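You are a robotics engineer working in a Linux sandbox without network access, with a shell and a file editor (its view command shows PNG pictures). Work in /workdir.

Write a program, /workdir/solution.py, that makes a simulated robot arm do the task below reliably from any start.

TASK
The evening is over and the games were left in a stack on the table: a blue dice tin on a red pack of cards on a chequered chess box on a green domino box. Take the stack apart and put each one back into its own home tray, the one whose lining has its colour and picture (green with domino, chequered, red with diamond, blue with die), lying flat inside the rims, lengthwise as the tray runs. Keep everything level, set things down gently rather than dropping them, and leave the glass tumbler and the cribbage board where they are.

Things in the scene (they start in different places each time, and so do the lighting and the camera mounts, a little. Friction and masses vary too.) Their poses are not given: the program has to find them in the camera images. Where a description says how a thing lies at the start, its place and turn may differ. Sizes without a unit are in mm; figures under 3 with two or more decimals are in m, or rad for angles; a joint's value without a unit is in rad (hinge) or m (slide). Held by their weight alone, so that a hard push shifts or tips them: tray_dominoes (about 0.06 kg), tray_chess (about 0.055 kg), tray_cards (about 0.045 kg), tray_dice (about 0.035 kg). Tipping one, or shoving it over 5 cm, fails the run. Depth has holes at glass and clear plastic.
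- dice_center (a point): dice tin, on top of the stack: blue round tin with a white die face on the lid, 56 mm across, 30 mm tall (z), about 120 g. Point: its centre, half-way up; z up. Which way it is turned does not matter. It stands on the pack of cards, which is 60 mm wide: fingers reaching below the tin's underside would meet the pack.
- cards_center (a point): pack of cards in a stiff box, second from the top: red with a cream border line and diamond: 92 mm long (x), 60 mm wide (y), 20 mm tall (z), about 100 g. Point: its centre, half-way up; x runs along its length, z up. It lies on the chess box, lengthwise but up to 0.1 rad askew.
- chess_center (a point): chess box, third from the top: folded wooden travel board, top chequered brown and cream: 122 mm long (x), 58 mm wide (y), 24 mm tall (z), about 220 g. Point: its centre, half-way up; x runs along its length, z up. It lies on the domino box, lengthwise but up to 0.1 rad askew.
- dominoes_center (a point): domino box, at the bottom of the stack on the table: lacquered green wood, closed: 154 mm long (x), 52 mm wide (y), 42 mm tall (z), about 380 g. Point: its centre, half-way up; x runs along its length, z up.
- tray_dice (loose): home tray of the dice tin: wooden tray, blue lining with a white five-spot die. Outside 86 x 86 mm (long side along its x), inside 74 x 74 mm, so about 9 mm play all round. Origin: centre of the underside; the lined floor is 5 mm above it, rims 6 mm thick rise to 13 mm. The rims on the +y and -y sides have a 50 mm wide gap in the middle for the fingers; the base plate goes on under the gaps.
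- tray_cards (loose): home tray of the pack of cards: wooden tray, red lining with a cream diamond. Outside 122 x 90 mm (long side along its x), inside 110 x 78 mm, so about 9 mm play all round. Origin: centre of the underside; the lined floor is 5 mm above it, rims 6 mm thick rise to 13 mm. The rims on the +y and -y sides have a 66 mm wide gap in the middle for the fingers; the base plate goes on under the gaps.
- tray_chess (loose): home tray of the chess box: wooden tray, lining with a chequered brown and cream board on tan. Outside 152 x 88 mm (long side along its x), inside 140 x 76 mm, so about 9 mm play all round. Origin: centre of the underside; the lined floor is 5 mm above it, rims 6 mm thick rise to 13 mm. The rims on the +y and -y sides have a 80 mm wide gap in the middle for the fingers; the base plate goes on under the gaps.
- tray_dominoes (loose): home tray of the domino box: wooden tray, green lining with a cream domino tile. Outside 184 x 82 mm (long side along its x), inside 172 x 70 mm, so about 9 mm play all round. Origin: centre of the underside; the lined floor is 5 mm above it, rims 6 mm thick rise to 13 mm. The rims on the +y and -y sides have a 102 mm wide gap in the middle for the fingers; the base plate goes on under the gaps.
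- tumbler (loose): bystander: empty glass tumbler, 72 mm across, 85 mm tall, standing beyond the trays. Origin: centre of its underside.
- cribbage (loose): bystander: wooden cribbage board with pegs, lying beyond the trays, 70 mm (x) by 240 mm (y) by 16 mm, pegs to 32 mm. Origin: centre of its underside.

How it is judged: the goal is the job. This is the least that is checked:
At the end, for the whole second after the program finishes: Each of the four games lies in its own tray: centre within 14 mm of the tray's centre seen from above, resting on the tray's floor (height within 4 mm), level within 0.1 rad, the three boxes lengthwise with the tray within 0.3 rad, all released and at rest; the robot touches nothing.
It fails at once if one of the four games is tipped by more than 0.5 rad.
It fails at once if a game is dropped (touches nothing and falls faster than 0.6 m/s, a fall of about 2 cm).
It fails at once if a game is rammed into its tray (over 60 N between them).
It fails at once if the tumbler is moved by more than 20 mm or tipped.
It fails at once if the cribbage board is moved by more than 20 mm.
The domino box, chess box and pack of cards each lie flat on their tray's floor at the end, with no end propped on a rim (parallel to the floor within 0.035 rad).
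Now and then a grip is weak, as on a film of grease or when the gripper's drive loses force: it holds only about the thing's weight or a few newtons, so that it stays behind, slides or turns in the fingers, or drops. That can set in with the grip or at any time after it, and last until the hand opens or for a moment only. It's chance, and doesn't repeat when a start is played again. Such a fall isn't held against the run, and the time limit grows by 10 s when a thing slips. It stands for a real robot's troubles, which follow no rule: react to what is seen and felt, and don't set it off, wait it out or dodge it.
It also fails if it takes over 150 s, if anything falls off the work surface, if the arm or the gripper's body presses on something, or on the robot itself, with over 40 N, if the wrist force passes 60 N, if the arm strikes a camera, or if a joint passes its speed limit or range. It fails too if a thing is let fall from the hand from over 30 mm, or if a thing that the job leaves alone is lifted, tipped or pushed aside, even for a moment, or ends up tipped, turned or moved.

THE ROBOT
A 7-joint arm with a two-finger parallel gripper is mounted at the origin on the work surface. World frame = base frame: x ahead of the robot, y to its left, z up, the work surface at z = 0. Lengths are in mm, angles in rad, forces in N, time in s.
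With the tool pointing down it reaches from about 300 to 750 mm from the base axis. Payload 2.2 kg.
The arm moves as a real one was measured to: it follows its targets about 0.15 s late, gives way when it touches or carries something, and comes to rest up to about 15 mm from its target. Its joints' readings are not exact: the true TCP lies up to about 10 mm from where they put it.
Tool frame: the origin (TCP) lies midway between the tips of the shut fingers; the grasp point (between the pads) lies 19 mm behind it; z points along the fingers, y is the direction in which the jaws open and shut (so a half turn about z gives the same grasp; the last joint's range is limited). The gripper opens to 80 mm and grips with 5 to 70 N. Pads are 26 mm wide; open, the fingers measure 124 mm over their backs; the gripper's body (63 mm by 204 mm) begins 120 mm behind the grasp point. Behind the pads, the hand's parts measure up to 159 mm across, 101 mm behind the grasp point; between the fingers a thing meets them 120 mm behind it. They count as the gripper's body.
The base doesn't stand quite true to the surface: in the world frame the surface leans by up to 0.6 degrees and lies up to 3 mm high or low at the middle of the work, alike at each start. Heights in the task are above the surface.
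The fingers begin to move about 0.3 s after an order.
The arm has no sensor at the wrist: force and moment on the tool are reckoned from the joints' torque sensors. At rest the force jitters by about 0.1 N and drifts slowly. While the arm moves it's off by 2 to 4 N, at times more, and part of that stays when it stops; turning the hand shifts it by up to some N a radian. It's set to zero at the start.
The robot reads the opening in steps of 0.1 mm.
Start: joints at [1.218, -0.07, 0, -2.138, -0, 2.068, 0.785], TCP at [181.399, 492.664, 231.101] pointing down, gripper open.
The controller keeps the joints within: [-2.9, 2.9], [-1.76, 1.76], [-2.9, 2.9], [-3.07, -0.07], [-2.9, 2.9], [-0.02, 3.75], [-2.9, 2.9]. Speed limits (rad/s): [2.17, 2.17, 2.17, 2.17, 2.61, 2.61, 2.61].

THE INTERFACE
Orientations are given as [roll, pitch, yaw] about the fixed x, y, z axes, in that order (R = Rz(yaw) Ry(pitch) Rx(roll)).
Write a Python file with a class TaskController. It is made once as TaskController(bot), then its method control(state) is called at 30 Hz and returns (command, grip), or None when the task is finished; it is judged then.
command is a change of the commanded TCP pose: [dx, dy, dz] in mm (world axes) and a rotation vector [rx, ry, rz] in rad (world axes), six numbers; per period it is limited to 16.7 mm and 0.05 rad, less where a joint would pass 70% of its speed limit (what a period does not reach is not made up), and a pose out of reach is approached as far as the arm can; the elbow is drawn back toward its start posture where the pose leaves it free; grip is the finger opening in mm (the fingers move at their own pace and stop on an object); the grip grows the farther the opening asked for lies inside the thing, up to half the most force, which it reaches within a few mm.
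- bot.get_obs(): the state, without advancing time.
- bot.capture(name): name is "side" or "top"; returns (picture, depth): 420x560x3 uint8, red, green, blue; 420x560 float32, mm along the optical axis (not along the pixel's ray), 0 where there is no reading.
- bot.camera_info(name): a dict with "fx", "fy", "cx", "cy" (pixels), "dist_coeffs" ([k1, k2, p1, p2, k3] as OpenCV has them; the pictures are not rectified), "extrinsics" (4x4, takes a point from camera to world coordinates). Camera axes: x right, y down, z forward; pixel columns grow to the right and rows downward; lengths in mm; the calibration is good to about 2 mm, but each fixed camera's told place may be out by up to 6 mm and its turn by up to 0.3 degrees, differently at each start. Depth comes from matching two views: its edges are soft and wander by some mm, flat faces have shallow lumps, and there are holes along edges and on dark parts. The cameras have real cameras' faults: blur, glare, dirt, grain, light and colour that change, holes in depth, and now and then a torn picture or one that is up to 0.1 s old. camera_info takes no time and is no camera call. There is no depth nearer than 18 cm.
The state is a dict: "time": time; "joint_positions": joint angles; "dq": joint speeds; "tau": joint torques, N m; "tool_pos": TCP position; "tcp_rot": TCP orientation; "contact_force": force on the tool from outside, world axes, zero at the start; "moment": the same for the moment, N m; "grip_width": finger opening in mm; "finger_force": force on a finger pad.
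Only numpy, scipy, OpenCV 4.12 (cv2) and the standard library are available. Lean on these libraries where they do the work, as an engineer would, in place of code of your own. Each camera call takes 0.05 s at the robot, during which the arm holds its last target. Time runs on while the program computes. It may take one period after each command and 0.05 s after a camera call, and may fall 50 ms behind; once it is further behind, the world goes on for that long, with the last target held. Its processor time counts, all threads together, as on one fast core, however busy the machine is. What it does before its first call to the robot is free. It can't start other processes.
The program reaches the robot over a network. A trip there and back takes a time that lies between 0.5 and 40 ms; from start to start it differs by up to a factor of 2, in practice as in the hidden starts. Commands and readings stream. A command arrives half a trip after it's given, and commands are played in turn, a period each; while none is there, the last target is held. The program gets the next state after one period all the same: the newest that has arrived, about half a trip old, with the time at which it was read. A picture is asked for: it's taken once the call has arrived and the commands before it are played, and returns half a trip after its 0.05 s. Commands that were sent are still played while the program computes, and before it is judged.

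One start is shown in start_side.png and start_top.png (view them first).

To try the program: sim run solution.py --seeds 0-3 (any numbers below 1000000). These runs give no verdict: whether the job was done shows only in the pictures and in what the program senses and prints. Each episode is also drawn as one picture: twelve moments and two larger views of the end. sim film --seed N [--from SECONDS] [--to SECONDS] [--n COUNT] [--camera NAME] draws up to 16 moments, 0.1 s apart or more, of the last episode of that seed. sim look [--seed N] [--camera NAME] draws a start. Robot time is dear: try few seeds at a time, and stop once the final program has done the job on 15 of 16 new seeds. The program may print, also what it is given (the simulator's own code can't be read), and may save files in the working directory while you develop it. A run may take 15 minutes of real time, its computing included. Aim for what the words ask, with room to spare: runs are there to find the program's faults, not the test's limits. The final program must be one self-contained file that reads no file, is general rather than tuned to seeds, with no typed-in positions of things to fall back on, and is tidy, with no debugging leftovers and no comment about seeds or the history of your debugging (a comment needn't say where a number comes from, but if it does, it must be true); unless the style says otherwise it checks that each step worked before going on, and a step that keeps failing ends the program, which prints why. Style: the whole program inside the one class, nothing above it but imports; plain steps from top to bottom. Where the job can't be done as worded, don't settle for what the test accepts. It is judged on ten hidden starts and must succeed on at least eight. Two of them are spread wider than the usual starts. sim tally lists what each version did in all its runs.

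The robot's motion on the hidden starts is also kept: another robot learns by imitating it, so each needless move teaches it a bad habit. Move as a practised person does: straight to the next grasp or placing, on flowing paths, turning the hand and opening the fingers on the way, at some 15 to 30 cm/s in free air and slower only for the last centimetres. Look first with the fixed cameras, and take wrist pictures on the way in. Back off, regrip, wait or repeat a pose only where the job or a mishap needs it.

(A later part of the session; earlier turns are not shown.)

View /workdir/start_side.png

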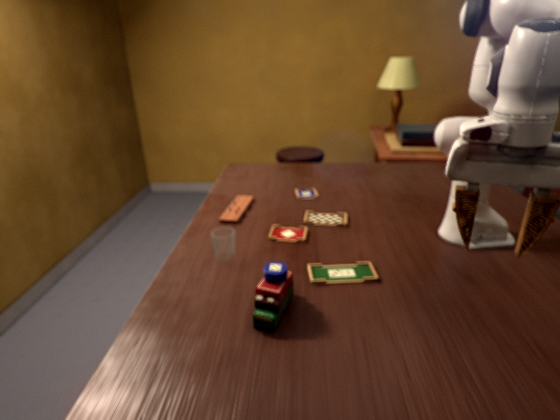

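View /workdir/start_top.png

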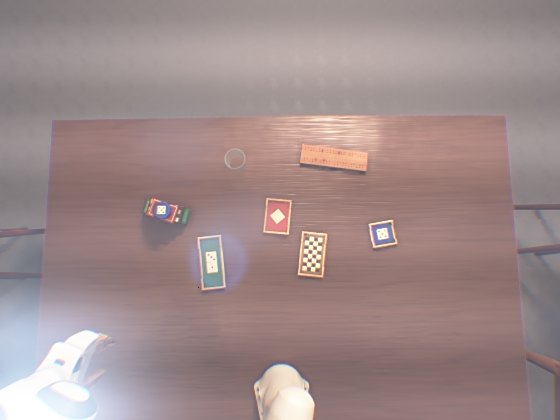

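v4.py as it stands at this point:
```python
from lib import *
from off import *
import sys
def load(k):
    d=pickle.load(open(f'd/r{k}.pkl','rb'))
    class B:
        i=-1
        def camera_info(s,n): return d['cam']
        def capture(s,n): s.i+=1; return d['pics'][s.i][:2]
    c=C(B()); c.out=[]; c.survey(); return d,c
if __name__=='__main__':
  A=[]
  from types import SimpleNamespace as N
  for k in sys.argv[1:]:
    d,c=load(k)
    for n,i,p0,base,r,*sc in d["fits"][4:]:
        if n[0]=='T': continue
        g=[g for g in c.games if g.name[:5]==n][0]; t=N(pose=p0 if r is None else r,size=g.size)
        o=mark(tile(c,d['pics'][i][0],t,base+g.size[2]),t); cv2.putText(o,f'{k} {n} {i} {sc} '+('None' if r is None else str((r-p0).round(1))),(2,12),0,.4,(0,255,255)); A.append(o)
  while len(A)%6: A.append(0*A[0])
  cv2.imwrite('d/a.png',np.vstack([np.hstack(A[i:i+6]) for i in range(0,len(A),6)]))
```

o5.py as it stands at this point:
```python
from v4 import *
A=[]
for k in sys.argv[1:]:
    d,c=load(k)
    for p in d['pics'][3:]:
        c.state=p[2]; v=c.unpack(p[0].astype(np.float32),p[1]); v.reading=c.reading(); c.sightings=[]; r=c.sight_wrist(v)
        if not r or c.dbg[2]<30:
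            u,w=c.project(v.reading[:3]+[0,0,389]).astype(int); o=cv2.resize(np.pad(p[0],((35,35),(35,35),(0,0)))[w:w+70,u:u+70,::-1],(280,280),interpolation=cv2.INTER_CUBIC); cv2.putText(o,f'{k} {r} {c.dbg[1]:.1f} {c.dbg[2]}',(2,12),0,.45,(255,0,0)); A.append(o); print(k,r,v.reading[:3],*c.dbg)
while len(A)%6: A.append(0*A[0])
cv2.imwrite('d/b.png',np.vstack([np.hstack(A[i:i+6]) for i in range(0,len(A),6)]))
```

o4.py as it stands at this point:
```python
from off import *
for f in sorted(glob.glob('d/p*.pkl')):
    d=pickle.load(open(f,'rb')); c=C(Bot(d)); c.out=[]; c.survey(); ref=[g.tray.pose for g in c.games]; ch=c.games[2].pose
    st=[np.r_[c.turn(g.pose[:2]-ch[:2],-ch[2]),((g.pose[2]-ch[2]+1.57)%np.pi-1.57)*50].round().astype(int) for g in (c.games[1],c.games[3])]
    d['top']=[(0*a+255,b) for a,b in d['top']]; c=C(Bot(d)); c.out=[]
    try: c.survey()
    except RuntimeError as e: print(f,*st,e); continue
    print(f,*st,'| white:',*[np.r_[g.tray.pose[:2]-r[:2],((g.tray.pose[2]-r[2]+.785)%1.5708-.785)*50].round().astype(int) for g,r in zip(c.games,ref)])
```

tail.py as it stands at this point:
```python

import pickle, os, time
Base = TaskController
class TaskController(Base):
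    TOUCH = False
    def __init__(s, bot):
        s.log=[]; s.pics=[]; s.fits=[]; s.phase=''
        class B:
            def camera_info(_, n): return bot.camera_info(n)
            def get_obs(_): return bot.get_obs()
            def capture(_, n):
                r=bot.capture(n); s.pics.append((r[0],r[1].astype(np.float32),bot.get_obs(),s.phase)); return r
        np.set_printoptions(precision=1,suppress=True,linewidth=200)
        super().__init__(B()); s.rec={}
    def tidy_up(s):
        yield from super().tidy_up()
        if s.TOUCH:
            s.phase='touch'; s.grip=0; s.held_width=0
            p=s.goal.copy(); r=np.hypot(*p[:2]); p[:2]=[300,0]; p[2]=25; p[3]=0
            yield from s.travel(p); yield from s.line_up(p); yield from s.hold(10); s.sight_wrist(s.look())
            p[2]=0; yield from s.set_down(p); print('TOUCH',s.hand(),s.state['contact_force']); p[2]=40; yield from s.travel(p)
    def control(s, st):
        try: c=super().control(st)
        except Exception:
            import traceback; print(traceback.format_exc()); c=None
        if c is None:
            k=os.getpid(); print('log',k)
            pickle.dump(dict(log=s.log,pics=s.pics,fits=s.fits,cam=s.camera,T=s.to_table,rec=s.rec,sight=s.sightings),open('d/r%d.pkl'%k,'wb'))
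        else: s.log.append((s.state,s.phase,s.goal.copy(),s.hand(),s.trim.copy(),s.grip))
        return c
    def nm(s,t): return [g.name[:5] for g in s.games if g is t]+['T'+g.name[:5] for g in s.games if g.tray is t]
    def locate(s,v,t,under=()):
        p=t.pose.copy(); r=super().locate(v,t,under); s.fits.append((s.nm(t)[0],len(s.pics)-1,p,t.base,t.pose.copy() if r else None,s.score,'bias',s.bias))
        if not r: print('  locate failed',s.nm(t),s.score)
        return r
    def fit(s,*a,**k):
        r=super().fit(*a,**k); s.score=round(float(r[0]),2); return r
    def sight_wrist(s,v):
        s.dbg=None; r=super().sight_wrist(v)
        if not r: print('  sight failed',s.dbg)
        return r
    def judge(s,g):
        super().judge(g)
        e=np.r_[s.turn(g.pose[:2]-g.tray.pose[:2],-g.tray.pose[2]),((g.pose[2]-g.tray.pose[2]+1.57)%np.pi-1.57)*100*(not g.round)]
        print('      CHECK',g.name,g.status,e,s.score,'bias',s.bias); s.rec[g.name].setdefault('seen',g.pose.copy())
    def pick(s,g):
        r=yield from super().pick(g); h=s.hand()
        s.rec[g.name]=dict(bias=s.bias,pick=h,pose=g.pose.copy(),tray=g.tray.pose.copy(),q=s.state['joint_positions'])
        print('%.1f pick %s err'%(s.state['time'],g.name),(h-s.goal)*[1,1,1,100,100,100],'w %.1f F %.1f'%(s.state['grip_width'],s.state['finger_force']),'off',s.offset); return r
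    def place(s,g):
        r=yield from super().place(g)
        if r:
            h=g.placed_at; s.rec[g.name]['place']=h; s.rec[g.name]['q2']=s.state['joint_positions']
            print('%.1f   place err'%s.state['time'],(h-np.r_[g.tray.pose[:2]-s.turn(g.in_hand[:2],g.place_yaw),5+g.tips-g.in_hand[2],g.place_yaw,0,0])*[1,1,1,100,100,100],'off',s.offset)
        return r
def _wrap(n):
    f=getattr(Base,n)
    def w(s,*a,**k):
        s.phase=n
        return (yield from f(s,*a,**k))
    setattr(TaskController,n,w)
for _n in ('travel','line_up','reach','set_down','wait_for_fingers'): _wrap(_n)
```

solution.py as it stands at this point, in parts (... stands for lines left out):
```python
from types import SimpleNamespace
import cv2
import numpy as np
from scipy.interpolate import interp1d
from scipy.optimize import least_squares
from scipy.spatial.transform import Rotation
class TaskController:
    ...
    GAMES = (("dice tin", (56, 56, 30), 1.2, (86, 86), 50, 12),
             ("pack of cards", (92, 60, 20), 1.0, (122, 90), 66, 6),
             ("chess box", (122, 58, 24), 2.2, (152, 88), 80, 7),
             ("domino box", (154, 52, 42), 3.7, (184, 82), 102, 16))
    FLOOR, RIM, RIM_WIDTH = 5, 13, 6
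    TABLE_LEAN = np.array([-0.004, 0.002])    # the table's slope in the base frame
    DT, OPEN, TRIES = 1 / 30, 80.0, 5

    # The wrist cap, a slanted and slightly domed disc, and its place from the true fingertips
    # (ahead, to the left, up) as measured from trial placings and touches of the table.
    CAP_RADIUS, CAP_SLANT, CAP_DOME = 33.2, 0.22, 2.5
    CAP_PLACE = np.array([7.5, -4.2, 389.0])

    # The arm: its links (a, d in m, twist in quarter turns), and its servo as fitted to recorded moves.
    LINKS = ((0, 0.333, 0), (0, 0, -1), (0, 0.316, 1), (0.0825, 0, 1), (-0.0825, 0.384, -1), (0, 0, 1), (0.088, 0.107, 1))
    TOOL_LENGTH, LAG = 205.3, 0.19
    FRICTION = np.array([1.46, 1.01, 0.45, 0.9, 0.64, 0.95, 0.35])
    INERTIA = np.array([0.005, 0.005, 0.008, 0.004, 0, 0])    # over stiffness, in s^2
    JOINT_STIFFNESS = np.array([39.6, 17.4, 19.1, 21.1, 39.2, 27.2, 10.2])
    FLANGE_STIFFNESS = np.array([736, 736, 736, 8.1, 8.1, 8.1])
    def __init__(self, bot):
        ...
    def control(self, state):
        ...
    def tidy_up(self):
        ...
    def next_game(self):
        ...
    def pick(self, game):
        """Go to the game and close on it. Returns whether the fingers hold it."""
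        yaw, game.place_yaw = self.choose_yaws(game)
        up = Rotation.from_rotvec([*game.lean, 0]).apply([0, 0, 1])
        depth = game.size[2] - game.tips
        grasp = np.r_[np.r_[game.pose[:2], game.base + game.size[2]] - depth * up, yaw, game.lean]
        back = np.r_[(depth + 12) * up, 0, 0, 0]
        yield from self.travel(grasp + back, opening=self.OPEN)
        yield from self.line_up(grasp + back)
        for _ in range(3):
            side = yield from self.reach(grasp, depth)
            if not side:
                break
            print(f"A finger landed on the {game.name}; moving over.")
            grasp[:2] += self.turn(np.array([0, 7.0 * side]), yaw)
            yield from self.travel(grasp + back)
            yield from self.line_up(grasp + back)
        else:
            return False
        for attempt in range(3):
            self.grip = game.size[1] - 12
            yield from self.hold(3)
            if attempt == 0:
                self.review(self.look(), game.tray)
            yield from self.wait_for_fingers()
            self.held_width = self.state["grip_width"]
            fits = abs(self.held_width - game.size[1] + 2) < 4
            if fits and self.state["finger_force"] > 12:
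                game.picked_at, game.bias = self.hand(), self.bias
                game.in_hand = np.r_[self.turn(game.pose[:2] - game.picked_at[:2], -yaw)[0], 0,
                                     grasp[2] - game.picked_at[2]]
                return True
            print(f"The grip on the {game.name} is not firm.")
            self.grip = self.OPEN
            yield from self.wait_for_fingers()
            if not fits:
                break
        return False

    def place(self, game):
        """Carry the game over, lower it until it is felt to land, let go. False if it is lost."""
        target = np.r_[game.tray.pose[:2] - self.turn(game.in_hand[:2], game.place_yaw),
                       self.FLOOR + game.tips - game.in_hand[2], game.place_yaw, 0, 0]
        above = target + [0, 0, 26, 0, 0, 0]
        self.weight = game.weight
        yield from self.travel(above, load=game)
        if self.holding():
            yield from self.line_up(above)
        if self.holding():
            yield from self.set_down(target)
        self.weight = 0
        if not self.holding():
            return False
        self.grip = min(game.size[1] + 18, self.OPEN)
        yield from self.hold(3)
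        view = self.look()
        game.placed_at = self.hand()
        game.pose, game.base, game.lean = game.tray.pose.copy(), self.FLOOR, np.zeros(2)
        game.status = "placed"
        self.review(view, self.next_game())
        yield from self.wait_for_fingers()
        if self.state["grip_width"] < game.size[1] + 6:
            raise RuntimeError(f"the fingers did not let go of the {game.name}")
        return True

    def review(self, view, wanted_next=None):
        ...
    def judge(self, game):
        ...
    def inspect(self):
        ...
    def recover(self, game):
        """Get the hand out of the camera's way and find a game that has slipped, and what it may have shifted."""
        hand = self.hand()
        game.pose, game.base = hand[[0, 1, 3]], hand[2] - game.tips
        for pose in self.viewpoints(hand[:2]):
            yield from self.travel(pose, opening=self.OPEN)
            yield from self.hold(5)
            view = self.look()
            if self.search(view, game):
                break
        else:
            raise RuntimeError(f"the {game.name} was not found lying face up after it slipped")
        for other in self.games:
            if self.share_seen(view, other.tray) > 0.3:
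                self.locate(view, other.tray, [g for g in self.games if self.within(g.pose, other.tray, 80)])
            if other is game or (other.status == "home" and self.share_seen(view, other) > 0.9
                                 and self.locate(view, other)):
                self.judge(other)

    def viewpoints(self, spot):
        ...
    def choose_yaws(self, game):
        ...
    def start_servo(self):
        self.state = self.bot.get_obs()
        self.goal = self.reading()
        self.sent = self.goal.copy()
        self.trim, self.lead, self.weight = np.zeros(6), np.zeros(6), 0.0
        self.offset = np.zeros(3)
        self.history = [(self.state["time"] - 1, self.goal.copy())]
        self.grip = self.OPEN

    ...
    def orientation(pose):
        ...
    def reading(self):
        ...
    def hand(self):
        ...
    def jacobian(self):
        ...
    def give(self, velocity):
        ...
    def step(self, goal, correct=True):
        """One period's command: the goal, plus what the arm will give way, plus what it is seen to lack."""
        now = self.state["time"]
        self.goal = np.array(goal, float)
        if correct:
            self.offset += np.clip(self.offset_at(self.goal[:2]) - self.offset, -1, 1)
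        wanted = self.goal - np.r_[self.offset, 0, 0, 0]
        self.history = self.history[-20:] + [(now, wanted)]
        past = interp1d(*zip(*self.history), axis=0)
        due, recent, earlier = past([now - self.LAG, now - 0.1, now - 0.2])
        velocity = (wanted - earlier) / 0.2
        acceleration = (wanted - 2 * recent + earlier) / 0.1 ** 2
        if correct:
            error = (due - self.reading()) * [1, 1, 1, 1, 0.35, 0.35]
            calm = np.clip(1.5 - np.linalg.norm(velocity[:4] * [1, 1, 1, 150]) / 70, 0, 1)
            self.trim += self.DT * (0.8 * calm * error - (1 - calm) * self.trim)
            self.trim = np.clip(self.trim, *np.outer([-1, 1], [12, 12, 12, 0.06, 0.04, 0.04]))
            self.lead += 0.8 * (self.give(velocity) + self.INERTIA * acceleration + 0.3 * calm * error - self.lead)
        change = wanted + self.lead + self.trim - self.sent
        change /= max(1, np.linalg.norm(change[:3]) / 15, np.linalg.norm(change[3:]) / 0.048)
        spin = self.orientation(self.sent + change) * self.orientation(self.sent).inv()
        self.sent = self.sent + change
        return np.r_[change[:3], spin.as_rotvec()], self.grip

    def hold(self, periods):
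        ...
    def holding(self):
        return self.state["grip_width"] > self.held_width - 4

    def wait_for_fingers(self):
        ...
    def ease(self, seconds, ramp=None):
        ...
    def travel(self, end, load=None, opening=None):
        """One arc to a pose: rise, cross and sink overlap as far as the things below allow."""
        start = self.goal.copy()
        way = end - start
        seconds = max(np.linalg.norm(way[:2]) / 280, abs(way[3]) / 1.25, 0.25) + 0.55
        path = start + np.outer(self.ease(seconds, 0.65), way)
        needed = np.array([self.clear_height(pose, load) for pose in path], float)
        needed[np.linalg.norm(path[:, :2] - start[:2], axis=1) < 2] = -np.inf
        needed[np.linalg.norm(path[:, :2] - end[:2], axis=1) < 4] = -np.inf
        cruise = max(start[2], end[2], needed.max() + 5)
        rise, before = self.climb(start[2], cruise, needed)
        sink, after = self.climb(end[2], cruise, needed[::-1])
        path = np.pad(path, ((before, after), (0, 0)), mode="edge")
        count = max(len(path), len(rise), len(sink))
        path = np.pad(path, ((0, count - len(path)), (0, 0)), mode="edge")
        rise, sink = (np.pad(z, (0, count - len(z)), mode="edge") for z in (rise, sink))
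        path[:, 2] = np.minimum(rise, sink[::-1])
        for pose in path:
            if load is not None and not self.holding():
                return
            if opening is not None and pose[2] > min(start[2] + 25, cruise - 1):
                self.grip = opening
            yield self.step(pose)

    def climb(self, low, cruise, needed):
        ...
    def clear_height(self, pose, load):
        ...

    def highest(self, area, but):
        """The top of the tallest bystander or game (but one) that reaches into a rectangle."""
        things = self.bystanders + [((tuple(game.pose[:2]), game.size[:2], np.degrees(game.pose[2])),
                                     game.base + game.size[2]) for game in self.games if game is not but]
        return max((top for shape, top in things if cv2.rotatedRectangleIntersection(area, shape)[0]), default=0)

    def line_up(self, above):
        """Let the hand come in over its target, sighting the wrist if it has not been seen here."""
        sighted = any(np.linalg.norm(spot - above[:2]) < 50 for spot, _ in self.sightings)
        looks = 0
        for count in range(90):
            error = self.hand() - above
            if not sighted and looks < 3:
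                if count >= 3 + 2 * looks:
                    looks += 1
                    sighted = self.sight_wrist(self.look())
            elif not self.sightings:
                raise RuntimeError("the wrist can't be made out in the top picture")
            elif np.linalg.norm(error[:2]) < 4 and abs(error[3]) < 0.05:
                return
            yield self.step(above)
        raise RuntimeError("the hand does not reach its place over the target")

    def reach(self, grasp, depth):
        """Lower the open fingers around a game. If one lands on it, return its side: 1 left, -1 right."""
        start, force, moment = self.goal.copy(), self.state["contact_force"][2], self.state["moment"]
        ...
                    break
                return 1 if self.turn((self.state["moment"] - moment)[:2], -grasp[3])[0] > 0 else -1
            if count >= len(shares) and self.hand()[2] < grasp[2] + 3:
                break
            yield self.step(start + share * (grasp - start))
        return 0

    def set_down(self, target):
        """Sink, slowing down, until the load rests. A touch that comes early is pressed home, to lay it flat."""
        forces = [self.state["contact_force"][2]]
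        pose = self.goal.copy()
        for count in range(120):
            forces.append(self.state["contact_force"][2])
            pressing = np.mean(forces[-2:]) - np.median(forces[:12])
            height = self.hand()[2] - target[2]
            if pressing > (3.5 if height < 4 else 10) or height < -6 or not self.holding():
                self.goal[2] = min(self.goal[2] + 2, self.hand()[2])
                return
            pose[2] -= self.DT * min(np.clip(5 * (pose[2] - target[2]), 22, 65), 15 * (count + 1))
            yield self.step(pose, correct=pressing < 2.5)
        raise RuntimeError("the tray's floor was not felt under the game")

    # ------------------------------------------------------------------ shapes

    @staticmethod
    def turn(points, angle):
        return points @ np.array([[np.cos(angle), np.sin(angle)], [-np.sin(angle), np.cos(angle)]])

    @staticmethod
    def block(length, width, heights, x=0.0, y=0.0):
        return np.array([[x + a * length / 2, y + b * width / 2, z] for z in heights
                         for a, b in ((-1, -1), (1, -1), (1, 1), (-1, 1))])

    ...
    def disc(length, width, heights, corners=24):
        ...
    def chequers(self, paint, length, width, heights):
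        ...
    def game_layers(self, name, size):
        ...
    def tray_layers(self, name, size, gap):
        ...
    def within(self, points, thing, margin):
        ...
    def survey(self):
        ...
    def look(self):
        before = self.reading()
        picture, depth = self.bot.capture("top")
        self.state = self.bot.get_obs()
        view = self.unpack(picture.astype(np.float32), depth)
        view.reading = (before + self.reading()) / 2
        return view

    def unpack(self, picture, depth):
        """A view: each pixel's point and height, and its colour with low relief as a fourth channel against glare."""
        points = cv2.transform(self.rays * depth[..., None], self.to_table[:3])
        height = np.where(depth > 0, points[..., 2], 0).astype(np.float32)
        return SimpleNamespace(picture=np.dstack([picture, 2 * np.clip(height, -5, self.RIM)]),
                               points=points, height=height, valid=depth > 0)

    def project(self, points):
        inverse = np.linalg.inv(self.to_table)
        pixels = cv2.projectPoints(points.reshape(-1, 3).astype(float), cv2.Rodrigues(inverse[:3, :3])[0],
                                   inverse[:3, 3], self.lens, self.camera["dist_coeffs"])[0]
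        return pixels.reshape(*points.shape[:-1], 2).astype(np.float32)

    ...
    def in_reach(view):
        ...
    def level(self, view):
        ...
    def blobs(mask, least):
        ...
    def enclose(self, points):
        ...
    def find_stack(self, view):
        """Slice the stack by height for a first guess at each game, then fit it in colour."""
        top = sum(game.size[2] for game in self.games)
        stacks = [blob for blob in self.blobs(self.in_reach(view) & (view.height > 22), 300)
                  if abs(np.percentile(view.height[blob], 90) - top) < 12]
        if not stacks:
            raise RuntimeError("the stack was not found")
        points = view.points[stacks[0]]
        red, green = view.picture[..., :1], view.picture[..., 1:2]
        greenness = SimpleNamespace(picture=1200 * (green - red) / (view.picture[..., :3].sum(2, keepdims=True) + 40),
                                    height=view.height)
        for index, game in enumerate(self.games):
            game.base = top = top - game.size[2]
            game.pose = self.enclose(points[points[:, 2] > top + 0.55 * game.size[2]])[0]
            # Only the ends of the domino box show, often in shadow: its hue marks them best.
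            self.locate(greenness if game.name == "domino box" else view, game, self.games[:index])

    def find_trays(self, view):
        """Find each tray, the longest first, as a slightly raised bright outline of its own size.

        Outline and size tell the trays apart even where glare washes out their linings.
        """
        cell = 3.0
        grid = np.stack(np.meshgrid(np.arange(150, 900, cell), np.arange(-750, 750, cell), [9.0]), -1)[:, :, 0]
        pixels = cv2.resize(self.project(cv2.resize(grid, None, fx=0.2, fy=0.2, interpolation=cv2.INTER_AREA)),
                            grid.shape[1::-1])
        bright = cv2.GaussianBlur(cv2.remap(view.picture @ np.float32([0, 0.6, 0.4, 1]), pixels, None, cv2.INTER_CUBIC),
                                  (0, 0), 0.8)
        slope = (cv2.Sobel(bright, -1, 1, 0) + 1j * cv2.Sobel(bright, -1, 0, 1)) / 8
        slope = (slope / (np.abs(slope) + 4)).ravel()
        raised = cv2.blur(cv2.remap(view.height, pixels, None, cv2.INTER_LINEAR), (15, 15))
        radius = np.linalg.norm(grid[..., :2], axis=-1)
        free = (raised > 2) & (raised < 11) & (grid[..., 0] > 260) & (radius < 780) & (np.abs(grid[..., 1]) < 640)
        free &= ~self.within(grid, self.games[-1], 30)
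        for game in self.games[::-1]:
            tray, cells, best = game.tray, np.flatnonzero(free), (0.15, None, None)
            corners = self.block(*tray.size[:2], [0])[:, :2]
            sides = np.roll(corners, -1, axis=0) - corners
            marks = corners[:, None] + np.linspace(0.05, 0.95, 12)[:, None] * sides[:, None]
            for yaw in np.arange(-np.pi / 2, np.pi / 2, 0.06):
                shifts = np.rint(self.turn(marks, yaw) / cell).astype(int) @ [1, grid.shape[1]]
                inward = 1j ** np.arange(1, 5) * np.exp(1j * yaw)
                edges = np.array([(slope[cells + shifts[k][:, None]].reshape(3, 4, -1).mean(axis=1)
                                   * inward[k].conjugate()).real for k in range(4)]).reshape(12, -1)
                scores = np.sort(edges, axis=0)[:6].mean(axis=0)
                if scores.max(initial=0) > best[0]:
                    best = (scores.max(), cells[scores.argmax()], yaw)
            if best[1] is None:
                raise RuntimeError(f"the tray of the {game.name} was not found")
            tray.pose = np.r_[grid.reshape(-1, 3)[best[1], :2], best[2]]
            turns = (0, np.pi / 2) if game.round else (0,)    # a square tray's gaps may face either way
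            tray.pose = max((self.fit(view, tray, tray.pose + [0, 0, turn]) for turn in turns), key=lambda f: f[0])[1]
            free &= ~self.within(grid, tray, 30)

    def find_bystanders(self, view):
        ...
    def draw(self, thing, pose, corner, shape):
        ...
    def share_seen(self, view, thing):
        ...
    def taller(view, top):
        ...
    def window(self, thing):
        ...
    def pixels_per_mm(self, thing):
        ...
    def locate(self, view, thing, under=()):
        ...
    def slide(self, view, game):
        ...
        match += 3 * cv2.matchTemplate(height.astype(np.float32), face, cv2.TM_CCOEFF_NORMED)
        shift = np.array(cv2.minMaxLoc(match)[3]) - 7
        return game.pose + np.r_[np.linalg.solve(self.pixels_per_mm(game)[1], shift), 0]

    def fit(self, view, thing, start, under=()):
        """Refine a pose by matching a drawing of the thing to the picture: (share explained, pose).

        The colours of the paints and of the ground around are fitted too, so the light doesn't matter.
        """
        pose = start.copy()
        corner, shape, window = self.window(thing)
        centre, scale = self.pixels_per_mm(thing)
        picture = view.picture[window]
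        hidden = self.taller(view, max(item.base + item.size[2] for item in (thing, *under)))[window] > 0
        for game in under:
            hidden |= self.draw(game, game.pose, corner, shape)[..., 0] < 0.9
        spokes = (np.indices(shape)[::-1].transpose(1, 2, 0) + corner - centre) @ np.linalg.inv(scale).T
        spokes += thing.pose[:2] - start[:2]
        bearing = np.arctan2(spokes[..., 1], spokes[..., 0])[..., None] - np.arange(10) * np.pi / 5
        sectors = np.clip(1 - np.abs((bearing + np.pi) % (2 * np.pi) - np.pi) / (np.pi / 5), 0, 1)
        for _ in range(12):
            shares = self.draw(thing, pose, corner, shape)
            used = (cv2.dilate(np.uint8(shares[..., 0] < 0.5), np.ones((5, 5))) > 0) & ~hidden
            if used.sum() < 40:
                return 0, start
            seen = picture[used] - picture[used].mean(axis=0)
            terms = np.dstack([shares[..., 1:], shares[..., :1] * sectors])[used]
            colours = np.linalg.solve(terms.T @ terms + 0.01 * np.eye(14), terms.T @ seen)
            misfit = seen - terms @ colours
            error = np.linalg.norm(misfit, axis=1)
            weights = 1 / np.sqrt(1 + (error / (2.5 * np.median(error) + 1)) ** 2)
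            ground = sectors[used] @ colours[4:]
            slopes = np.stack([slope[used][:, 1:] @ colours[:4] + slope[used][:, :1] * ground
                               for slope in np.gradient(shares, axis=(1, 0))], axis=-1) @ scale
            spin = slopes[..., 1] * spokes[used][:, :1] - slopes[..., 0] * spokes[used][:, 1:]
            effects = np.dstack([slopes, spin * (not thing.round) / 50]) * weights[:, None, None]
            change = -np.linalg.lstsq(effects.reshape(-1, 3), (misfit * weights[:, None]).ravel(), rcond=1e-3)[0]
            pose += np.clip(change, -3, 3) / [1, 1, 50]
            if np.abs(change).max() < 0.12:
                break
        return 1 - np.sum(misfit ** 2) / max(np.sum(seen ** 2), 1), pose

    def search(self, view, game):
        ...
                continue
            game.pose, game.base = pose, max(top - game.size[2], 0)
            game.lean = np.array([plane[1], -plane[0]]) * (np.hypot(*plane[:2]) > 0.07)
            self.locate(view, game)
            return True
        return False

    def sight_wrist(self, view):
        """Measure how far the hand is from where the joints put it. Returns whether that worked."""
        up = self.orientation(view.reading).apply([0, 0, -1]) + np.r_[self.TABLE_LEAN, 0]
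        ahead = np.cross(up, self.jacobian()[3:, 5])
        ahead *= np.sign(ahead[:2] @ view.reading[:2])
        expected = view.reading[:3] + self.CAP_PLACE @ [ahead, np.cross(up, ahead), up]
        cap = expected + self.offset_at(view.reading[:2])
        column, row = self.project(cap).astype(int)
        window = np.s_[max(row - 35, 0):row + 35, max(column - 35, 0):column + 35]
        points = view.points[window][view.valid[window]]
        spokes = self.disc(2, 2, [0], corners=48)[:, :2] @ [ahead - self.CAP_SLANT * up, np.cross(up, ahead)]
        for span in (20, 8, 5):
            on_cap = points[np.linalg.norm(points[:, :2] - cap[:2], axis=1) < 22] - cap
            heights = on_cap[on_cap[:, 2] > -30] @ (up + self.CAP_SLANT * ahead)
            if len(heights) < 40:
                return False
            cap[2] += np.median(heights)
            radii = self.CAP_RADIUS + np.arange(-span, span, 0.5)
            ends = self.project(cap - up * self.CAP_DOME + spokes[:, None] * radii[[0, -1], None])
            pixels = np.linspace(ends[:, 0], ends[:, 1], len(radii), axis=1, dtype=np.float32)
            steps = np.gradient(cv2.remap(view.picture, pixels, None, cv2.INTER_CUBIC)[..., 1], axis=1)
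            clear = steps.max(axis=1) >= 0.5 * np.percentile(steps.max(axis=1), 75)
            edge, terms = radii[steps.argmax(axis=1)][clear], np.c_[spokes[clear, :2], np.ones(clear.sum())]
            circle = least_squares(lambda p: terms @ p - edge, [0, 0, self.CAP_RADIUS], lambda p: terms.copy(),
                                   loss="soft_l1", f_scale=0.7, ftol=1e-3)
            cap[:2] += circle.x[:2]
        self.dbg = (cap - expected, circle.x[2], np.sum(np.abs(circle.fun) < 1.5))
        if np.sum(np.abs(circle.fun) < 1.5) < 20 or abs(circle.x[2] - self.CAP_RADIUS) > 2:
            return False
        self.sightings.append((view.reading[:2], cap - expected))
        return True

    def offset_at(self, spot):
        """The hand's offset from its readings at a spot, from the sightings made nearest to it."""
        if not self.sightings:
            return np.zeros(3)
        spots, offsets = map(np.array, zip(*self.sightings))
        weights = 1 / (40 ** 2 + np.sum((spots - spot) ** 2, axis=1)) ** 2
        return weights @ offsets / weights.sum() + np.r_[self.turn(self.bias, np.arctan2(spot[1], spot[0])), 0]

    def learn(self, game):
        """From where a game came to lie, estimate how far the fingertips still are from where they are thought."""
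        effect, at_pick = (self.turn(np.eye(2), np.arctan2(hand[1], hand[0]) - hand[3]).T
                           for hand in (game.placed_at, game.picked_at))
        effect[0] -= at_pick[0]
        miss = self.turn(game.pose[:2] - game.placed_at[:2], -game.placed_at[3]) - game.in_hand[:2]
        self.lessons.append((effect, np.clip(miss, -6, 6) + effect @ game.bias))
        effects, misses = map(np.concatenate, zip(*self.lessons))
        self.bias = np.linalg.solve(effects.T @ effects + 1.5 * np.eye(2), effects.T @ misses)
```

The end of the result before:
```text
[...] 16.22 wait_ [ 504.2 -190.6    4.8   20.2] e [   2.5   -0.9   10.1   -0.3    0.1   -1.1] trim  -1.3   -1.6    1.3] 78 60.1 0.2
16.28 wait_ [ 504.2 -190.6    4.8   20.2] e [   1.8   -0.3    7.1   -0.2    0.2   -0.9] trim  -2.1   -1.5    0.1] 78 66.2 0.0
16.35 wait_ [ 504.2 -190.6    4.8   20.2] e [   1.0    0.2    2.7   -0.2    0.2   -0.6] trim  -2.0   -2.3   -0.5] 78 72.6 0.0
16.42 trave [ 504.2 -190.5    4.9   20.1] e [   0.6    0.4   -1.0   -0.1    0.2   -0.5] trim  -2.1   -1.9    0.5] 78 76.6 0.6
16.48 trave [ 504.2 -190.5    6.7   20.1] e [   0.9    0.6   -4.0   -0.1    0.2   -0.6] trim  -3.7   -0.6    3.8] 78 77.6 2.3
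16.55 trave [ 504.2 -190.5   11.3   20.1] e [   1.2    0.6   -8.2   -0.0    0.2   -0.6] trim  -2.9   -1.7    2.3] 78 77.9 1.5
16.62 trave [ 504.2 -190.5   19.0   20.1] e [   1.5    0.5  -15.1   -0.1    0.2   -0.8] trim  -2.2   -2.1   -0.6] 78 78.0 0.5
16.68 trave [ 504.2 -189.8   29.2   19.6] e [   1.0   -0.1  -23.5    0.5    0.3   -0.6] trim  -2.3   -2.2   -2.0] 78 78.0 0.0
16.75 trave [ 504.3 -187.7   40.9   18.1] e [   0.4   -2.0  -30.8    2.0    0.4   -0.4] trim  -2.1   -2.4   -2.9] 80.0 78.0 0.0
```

```bash
cd /workdir; python3 - <<'E'
s=open('solution.py').read()
def cut(a,b,new):
    global s
    i=s.index(a); j=s.index(b,i) if b else len(s); s=s[:i]+new+s[j:]
def rep(a,b):
    global s
    assert a in s,a
    s=s.replace(a,b)
rep('''    CAP_PLACE = np.array([7.5, -4.2, 389.0])
''','''    CAP_PLACE = np.array([7.5, -4.2, 389.0])
    USUAL_OFFSET = np.array([-7.8, 3.6, -3.9])    # true fingertips from their reading: outward, to the left, up
''')
cut('    def sight_wrist','    def learn','''    def sight_wrist(self, view):
        """Measure how far the hand is from where the joints put it, if the wrist is in the picture."""
        spot = view.reading[:2]
        up = self.orientation(view.reading).apply([0, 0, -1]) + np.r_[self.TABLE_LEAN, 0]
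        ahead = np.cross(up, self.jacobian()[3:, 5])
        ahead *= np.sign(ahead[:2] @ spot)
        expected = (view.reading[:3] + self.outward(self.USUAL_OFFSET, spot)
                    + self.CAP_PLACE @ [ahead, np.cross(up, ahead), up])
        column, row = self.project(expected).astype(int)
        window = np.s_[max(row - 35, 0):row + 35, max(column - 35, 0):column + 35]
        points = view.points[window][view.valid[window]]

        # In depth: the middle of the wrist's top 7 mm, which seems shifted toward the camera.
        cap = expected.copy()
        to_camera = self.to_table[:3, 3] - cap
        for _ in range(3):
            near = points[np.linalg.norm(points - cap, axis=1) < 60] - cap
            heights = near @ (up + self.CAP_SLANT * ahead)
            on_cap = heights[np.linalg.norm(near[:, :2], axis=1) < 22]
            if len(on_cap) < 40:
                return
            middle = near[heights > np.median(on_cap) - 7, :2].mean(axis=0)
            cap += np.r_[middle - 10.7 * to_camera[:2] / to_camera[2] + 2.1 * ahead[:2], np.median(on_cap)]

        # In colour, unless glare blurs it: the circle where the grey cap meets the white housing.
        spokes = self.disc(2, 2, [0], corners=48)[:, :2] @ [ahead - self.CAP_SLANT * up, np.cross(up, ahead)]
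        radii = self.CAP_RADIUS + np.arange(-7, 7, 0.5)
        ends = self.project(cap - up * self.CAP_DOME + spokes[:, None] * radii[[0, -1], None])
        pixels = np.linspace(ends[:, 0], ends[:, 1], len(radii), axis=1, dtype=np.float32)
        steps = np.gradient(cv2.remap(view.picture, pixels, None, cv2.INTER_CUBIC)[..., 1], axis=1)
        clear = steps.max(axis=1) >= 0.5 * np.percentile(steps.max(axis=1), 75)
        edge, terms = radii[steps.argmax(axis=1)][clear], np.c_[spokes[clear, :2], np.ones(clear.sum())]
        circle = least_squares(lambda p: terms @ p - edge, [0, 0, self.CAP_RADIUS], lambda p: terms.copy(),
                               loss="soft_l1", f_scale=0.7, ftol=1e-3)
        if np.sum(np.abs(circle.fun) < 1.5) >= 30 and abs(circle.x[2] - self.CAP_RADIUS) < 1.7:
            cap[:2] += circle.x[:2]

        # The picture's moment is uncertain, so along an axis on which the hand moves it counts for little.
        if np.linalg.norm(cap - expected) < 30:
            self.sightings.append((spot, cap - expected, 1 / (1 + view.moved ** 2)))

    def outward(self, vector, spot):
        """A vector given as outward, to the left and up at a spot, in the table's axes."""
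        return np.r_[self.turn(vector[:2], np.arctan2(spot[1], spot[0])), vector[2]]

    def offset_at(self, spot):
        """The hand's offset from its readings at a spot; the nearest sightings count most."""
        offset = self.outward(self.USUAL_OFFSET + np.r_[self.bias, 0], spot)
        if self.sightings:
            spots, extras, trust = map(np.array, zip(*self.sightings))
            nearness = 1 / (np.array([60, 60, 300]) ** 2 + np.sum((spots - spot) ** 2, axis=1)[:, None]) ** 2
            offset += np.average(extras, axis=0, weights=trust * nearness)
        return offset

''')
rep("        view.reading = (before + self.reading()) / 2\n","        view.reading, view.moved = (before + self.reading()) / 2, (self.reading() - before)[:3]\n")
cut('    def unpack','    def project','''    def unpack(self, picture, depth):
        """A view: each pixel's colour, point and height above the table."""
        points = cv2.transform(self.rays * depth[..., None], self.to_table[:3])
        height = np.where(depth > 0, points[..., 2], 0).astype(np.float32)
        return SimpleNamespace(picture=picture, points=points, height=height, valid=depth > 0)

''')
cut('        bright = cv2.Gauss','        slope = (cv2','''        bright = view.picture @ np.float32([0, 0.6, 0.4]) + 2 * np.clip(view.height, -5, self.RIM)
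        bright = cv2.GaussianBlur(cv2.remap(bright, pixels, None, cv2.INTER_CUBIC), (0, 0), 0.8)
''')
rep("view.picture[..., :3].sum(2, keepdims=True)","view.picture.sum(axis=2, keepdims=True)")
rep('''        picture = view.picture[window]
        hidden''','''        relief = 26 * np.clip((view.height[window] - thing.base) / thing.size[2], -0.3, 1)
        picture = np.dstack([view.picture[window], relief])
        hidden''')
rep('''        The colours of the paints and of the ground around are fitted too, so the light doesn't matter.
''','''        The colours of the paints and of the ground around are fitted too, so the light doesn't matter.
        Relief serves as one more, faint colour, which takes over where glare leaves no other.
''')
# servo start, tail blending
cut('        self.goal = self.reading()','        self.grip = self.OPEN\n\n    @static','''        self.sent, self.goal = self.reading(), self.hand()
        self.offset = self.offset_at(self.sent[:2])
        self.trim, self.lead, self.error, self.weight = np.zeros(6), np.zeros(6), np.zeros(6), 0.0
        self.history = [(self.state["time"] - 1, self.sent)]
        self.tail = []
''')
rep("wanted = self.goal - np.r_[self.offset, 0, 0, 0]\n","wanted = self.goal - np.r_[self.offset, 0, 0, 0] + (self.tail.pop(0) if self.tail else 0)\n")
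rep('''            error = (due - self.reading()) * [1, 1, 1, 1, 0.35, 0.35]
''','''            self.error = error = (due - self.reading()) * [1, 1, 1, 1, 0.35, 0.35]
''')
rep("[12, 12, 12, 0.06, 0.04, 0.04]","[20, 20, 12, 0.15, 0.04, 0.04]")
rep('''        return self.state["grip_width"] > self.held_width - 4
''','''        return self.state["finger_force"] > 0.3 or self.state["grip_width"] > self.held_width - 3
''')
rep('''        """One arc to a pose: rise, cross and sink overlap as far as the things below allow."""
''','''        """One arc to a pose: rise, cross and sink overlap as far as the things below allow.

        Its last few millimetres are left as a tail, which blends into whatever move comes next.
        """
''')
rep('''        seconds = max(np.linalg.norm(way[:2]) / 280, abs(way[3]) / 1.25, 0.25) + 0.55
''','''        swing = np.arctan2(end[1], end[0]) - np.arctan2(start[1], start[0])
        seconds = max(np.linalg.norm(way[:2]) / 270, abs(way[3]) / 1.25, abs(way[3] - swing) / 1.3, 0.25) + 0.55
''')
rep('''        for pose in path:
            if load is not None and not self.holding():
                return
''','''        for index, pose in enumerate(path):
            if load is not None and not self.holding():
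                return
            if index > count - 9 and np.linalg.norm((pose - end)[:4] * [1, 1, 0.5, 80]) < 4:
                self.goal, self.tail = end.copy(), list(path[index:] - end)
                return
''')
cut('    def line_up','    def reach','''    def line_up(self, above):
        """Go on only when the wrist has been sighted and the hand keeps to its path."""
        for count in range(90):
            if not self.sightings:
                if count >= 8:
                    self.sight_wrist(self.look())
                if count > 14:
                    raise RuntimeError("the wrist can't be made out in the top picture")
            elif max(np.linalg.norm(self.error[:2]), 80 * abs(self.error[3]),
                     np.linalg.norm(self.offset - self.offset_at(above[:2]))) < 4:
                return
            yield self.step(above)
        raise RuntimeError("the hand does not reach its place over the target")

''')
cut('    def set_down','    # ------------------------------------------------------------------ shapes','''    def set_down(self, target):
        """Sink, slowing down, until the load rests. A touch that comes early is pressed home, to lay it flat."""
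        pose, free, forces = self.goal.copy(), [], []
        for count in range(150):
            forces.append(self.state["contact_force"][2])
            if pose[2] > target[2] + 4:
                free = forces[-12:]
            pressing = np.mean(forces[-2:]) - np.median(free)
            height = self.hand()[2] - target[2]
            if pressing > (3.5 if height < 4 else 10) or height < -6 or not self.holding():
                self.goal[2] = self.hand()[2] - 2
                return
            if pose[2] < target[2] - 25:
                break
            if count == 9:
                self.sight_wrist(self.look())
            pose[2] -= self.DT * min(np.clip(5 * (pose[2] - target[2]), 22, 60), 15 * (count + 1))
            yield self.step(pose, correct=pressing < 2.5)
        raise RuntimeError("the tray's floor was not felt under the game")

''')
rep("target + [0, 0, 26, 0, 0, 0]","target + [0, 0, 28, 0, 0, 0]")
rep("back = np.r_[(depth + 12) * up","back = np.r_[(depth + 14) * up")
rep('''            yield from self.hold(3)
            self.review(self.look())''','''            yield from self.hold(8)
            self.review(self.look())''')
rep("yield from self.hold(5)","yield from self.hold(10)")
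open('solution.py','w').write(s)
s=open('tail.py').read()
cut("    def sight_wrist","    def judge",'''    def sight_wrist(s,v):
        n=len(s.sightings); super().sight_wrist(v)
        if n==len(s.sightings): print('  sight failed')
''')
rep("s.score,'bias',s.bias))\n","s.score))\n")
open('tail.py','w').write(s)
E
cat > o5.py <<'E'
from v4 import *
for k in sys.argv[1:]:
    d,c=load(k); c.sightings=[]; print(k)
    for p in d['pics'][3:]:
        c.state=p[2]; v=c.unpack(p[0].astype(np.float32),p[1]); v.reading=c.reading(); v.moved=np.zeros(3); c.sight_wrist(v); a=c.sightings[-1][1]; v.picture=v.picture*0+255; c.sight_wrist(v); print(a.round(1),(c.sightings[-1][1]-a)[:2].round(1),end=' | ')
    print()
E
export OMP_NUM_THREADS=1; python3 o5.py 30545 31136; python3 o4.py; grep -n "np.round\|dbg" solution.py
```

```text
30545
[ 8.6  2.9 -1.4] [-0.  -2.2] | [ 9.4  2.9 -1.5] [-1.8 -0.3] | [ 8.3  4.6 -1.3] [0.2 0.4] | [ 9.1  3.9 -1. ] [0.6 1.3] | [ 9.8  2.2 -1.3] [-0.8 -0.1] | [ 8.   3.3 -1.2] [-0.6  0.4] | [ 8.9  3.3 -1.2] [-0.  -0.2] | [ 9.2  2.7 -1. ] [-1.1  0.1] | [ 9.6  4.  -1.6] [0. 0.] | [ 7.6  1.2 -0.8] [0. 0.] | [ 8.9  1.2 -1.8] [0. 0.] | [ 9.   0.7 -1.2] [0. 0.] | [ 9.4  2.3 -0.5] [-1.8  0.2] | [ 7.9  0.9 -3. ] [0. 0.] | [11.3  1.4 -3. ] [0. 0.] | [10.2  1.4 -3. ] [0. 0.] | [ 8.9  2.7 -2.9] [0. 0.] | [10.   3.  -2.4] [0. 0.] | 
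31136
[-6.6 -1.2 -4.6] [ 0.2 -2.4] | [-6.6 -1.2 -4.2] [ 1.  -0.2] | [-5.3 -0.2 -3. ] [-0.8 -2. ] | [-5.9 -1.8 -3.5] [0. 0.] | [-6.4 -2.  -3.5] [ 1.7 -0.6] | [-6.2 -0.6 -3.2] [0. 0.] | [-3.8 -0.  -3.1] [0. 0.] | [-6.7 -2.2 -3.3] [ 1.  -1.2] | [-3.8  3.3 -3.4] [ 1.  -2.2] | [-3.5 -0.6 -3.5] [0. 0.] | [-7.1 -2.7 -3.2] [ 1.4 -1.5] | [-5.1 -0.7 -3.4] [-0.2 -0.6] | [-5.8 -0.9 -2.3] [-1.2 -1.7] | [-5.3 -1.1 -4.2] [0.3 0.4] | 
d/p0.pkl [ 0 -1  3] [-4  1  0] | white: [-1  2  1] [-3  0  2] [-1 -1  0] [-1  1  0]
d/p1.pkl [1 1 0] [ 2  2 -1] | white: [ 0 -2  1] [-2 -2 -1] [-1 -2 -1] [ 0 -1  1]
d/p12873.pkl [-6  0  1] [ 3 -3  1] | white: [-1  1  3] [1 3 0] [-2 -4  0] [2 2 1]
d/p12876.pkl [-2  1 -6] [-6 -2 -4] | white: [ 1 -3  0] [ 2 -3 -2] [-1  2  0] [-3  5  1]
d/p12877.pkl [ 0 -3  0] [-1 -3  0] | white: [-1 -1 -1] [-3 -2  0] [ 0  2 -4] [ 0  1 -1]
d/p12878.pkl [1 0 3] [-3 -3  1] | white: [ 1  1 -2] [ 1  2 -1] [-1  0  0] [ 0 -3  1]
d/p14252.pkl [-2 -1  2] [ 1 -1  2] | white: [2 1 0] [ 0 -3  1] [-5  0 -3] [-1  0 -1]
d/p14255.pkl [ 4  1 -2] [3 0 1] | white: [-1 -1  0] [-2 -2 -1] [-2 -4 -1] [0 2 1]
d/p14258.pkl [ 0 -1  3] [ 5 -2 -4] | white: [-1  2  1] [ 0  0 -1] [-1  0  1] [-1 -2  1]
d/p14261.pkl [ 3  0 -3] [ 3  1 -5] | white: [ 0  2 -2] [-1  3  0] [ 0 -2  0] [-2  3  0]
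d/p15650.pkl [ 4 -1 -4] [-1  0  5] | white: [ 0 -3 -2] [-4 -3  3] [1 2 1] [-2 -2  2]
d/p15683.pkl [1 1 4] [ 3 -2 -2] | white: [0 2 2] [-1 -2 -1] [-1 -1  1] [ 1  1 -1]
d/p15686.pkl [3 1 2] [5 2 2] | white: [-2 -2  2] [ 1  4 -1] [ 0 -3 -2] [-2 -1  1]
d/p15689.pkl [-3  2  5] [-3  0 -3] | white: [ 1 -1  0] [-2  5 -1] [0 0 0] [-1  1  0]
d/p2.pkl [2 2 1] [ 0 -2  0] | white: [-4  1  1] [1 3 0] [-2  0  1] [-3 -3 -1]
d/p3.pkl [-2  1  5] [-2  3 -2] | white: [-1  1 -2] [0 1 1] [ 0 -3 -1] [ 4 -1 -1]
d/p4.pkl [-6  1  0] [-8  1 -1] | white: [3 3 1] [ 3 -1 -2] [ 1  2 -2] [ 1 -5  0]
d/p5.pkl [-3  2 -4] [-3  3 -3] | white: [-1  2  1] [-2 -1  0] [-2  2 -1] [1 2 1]
```

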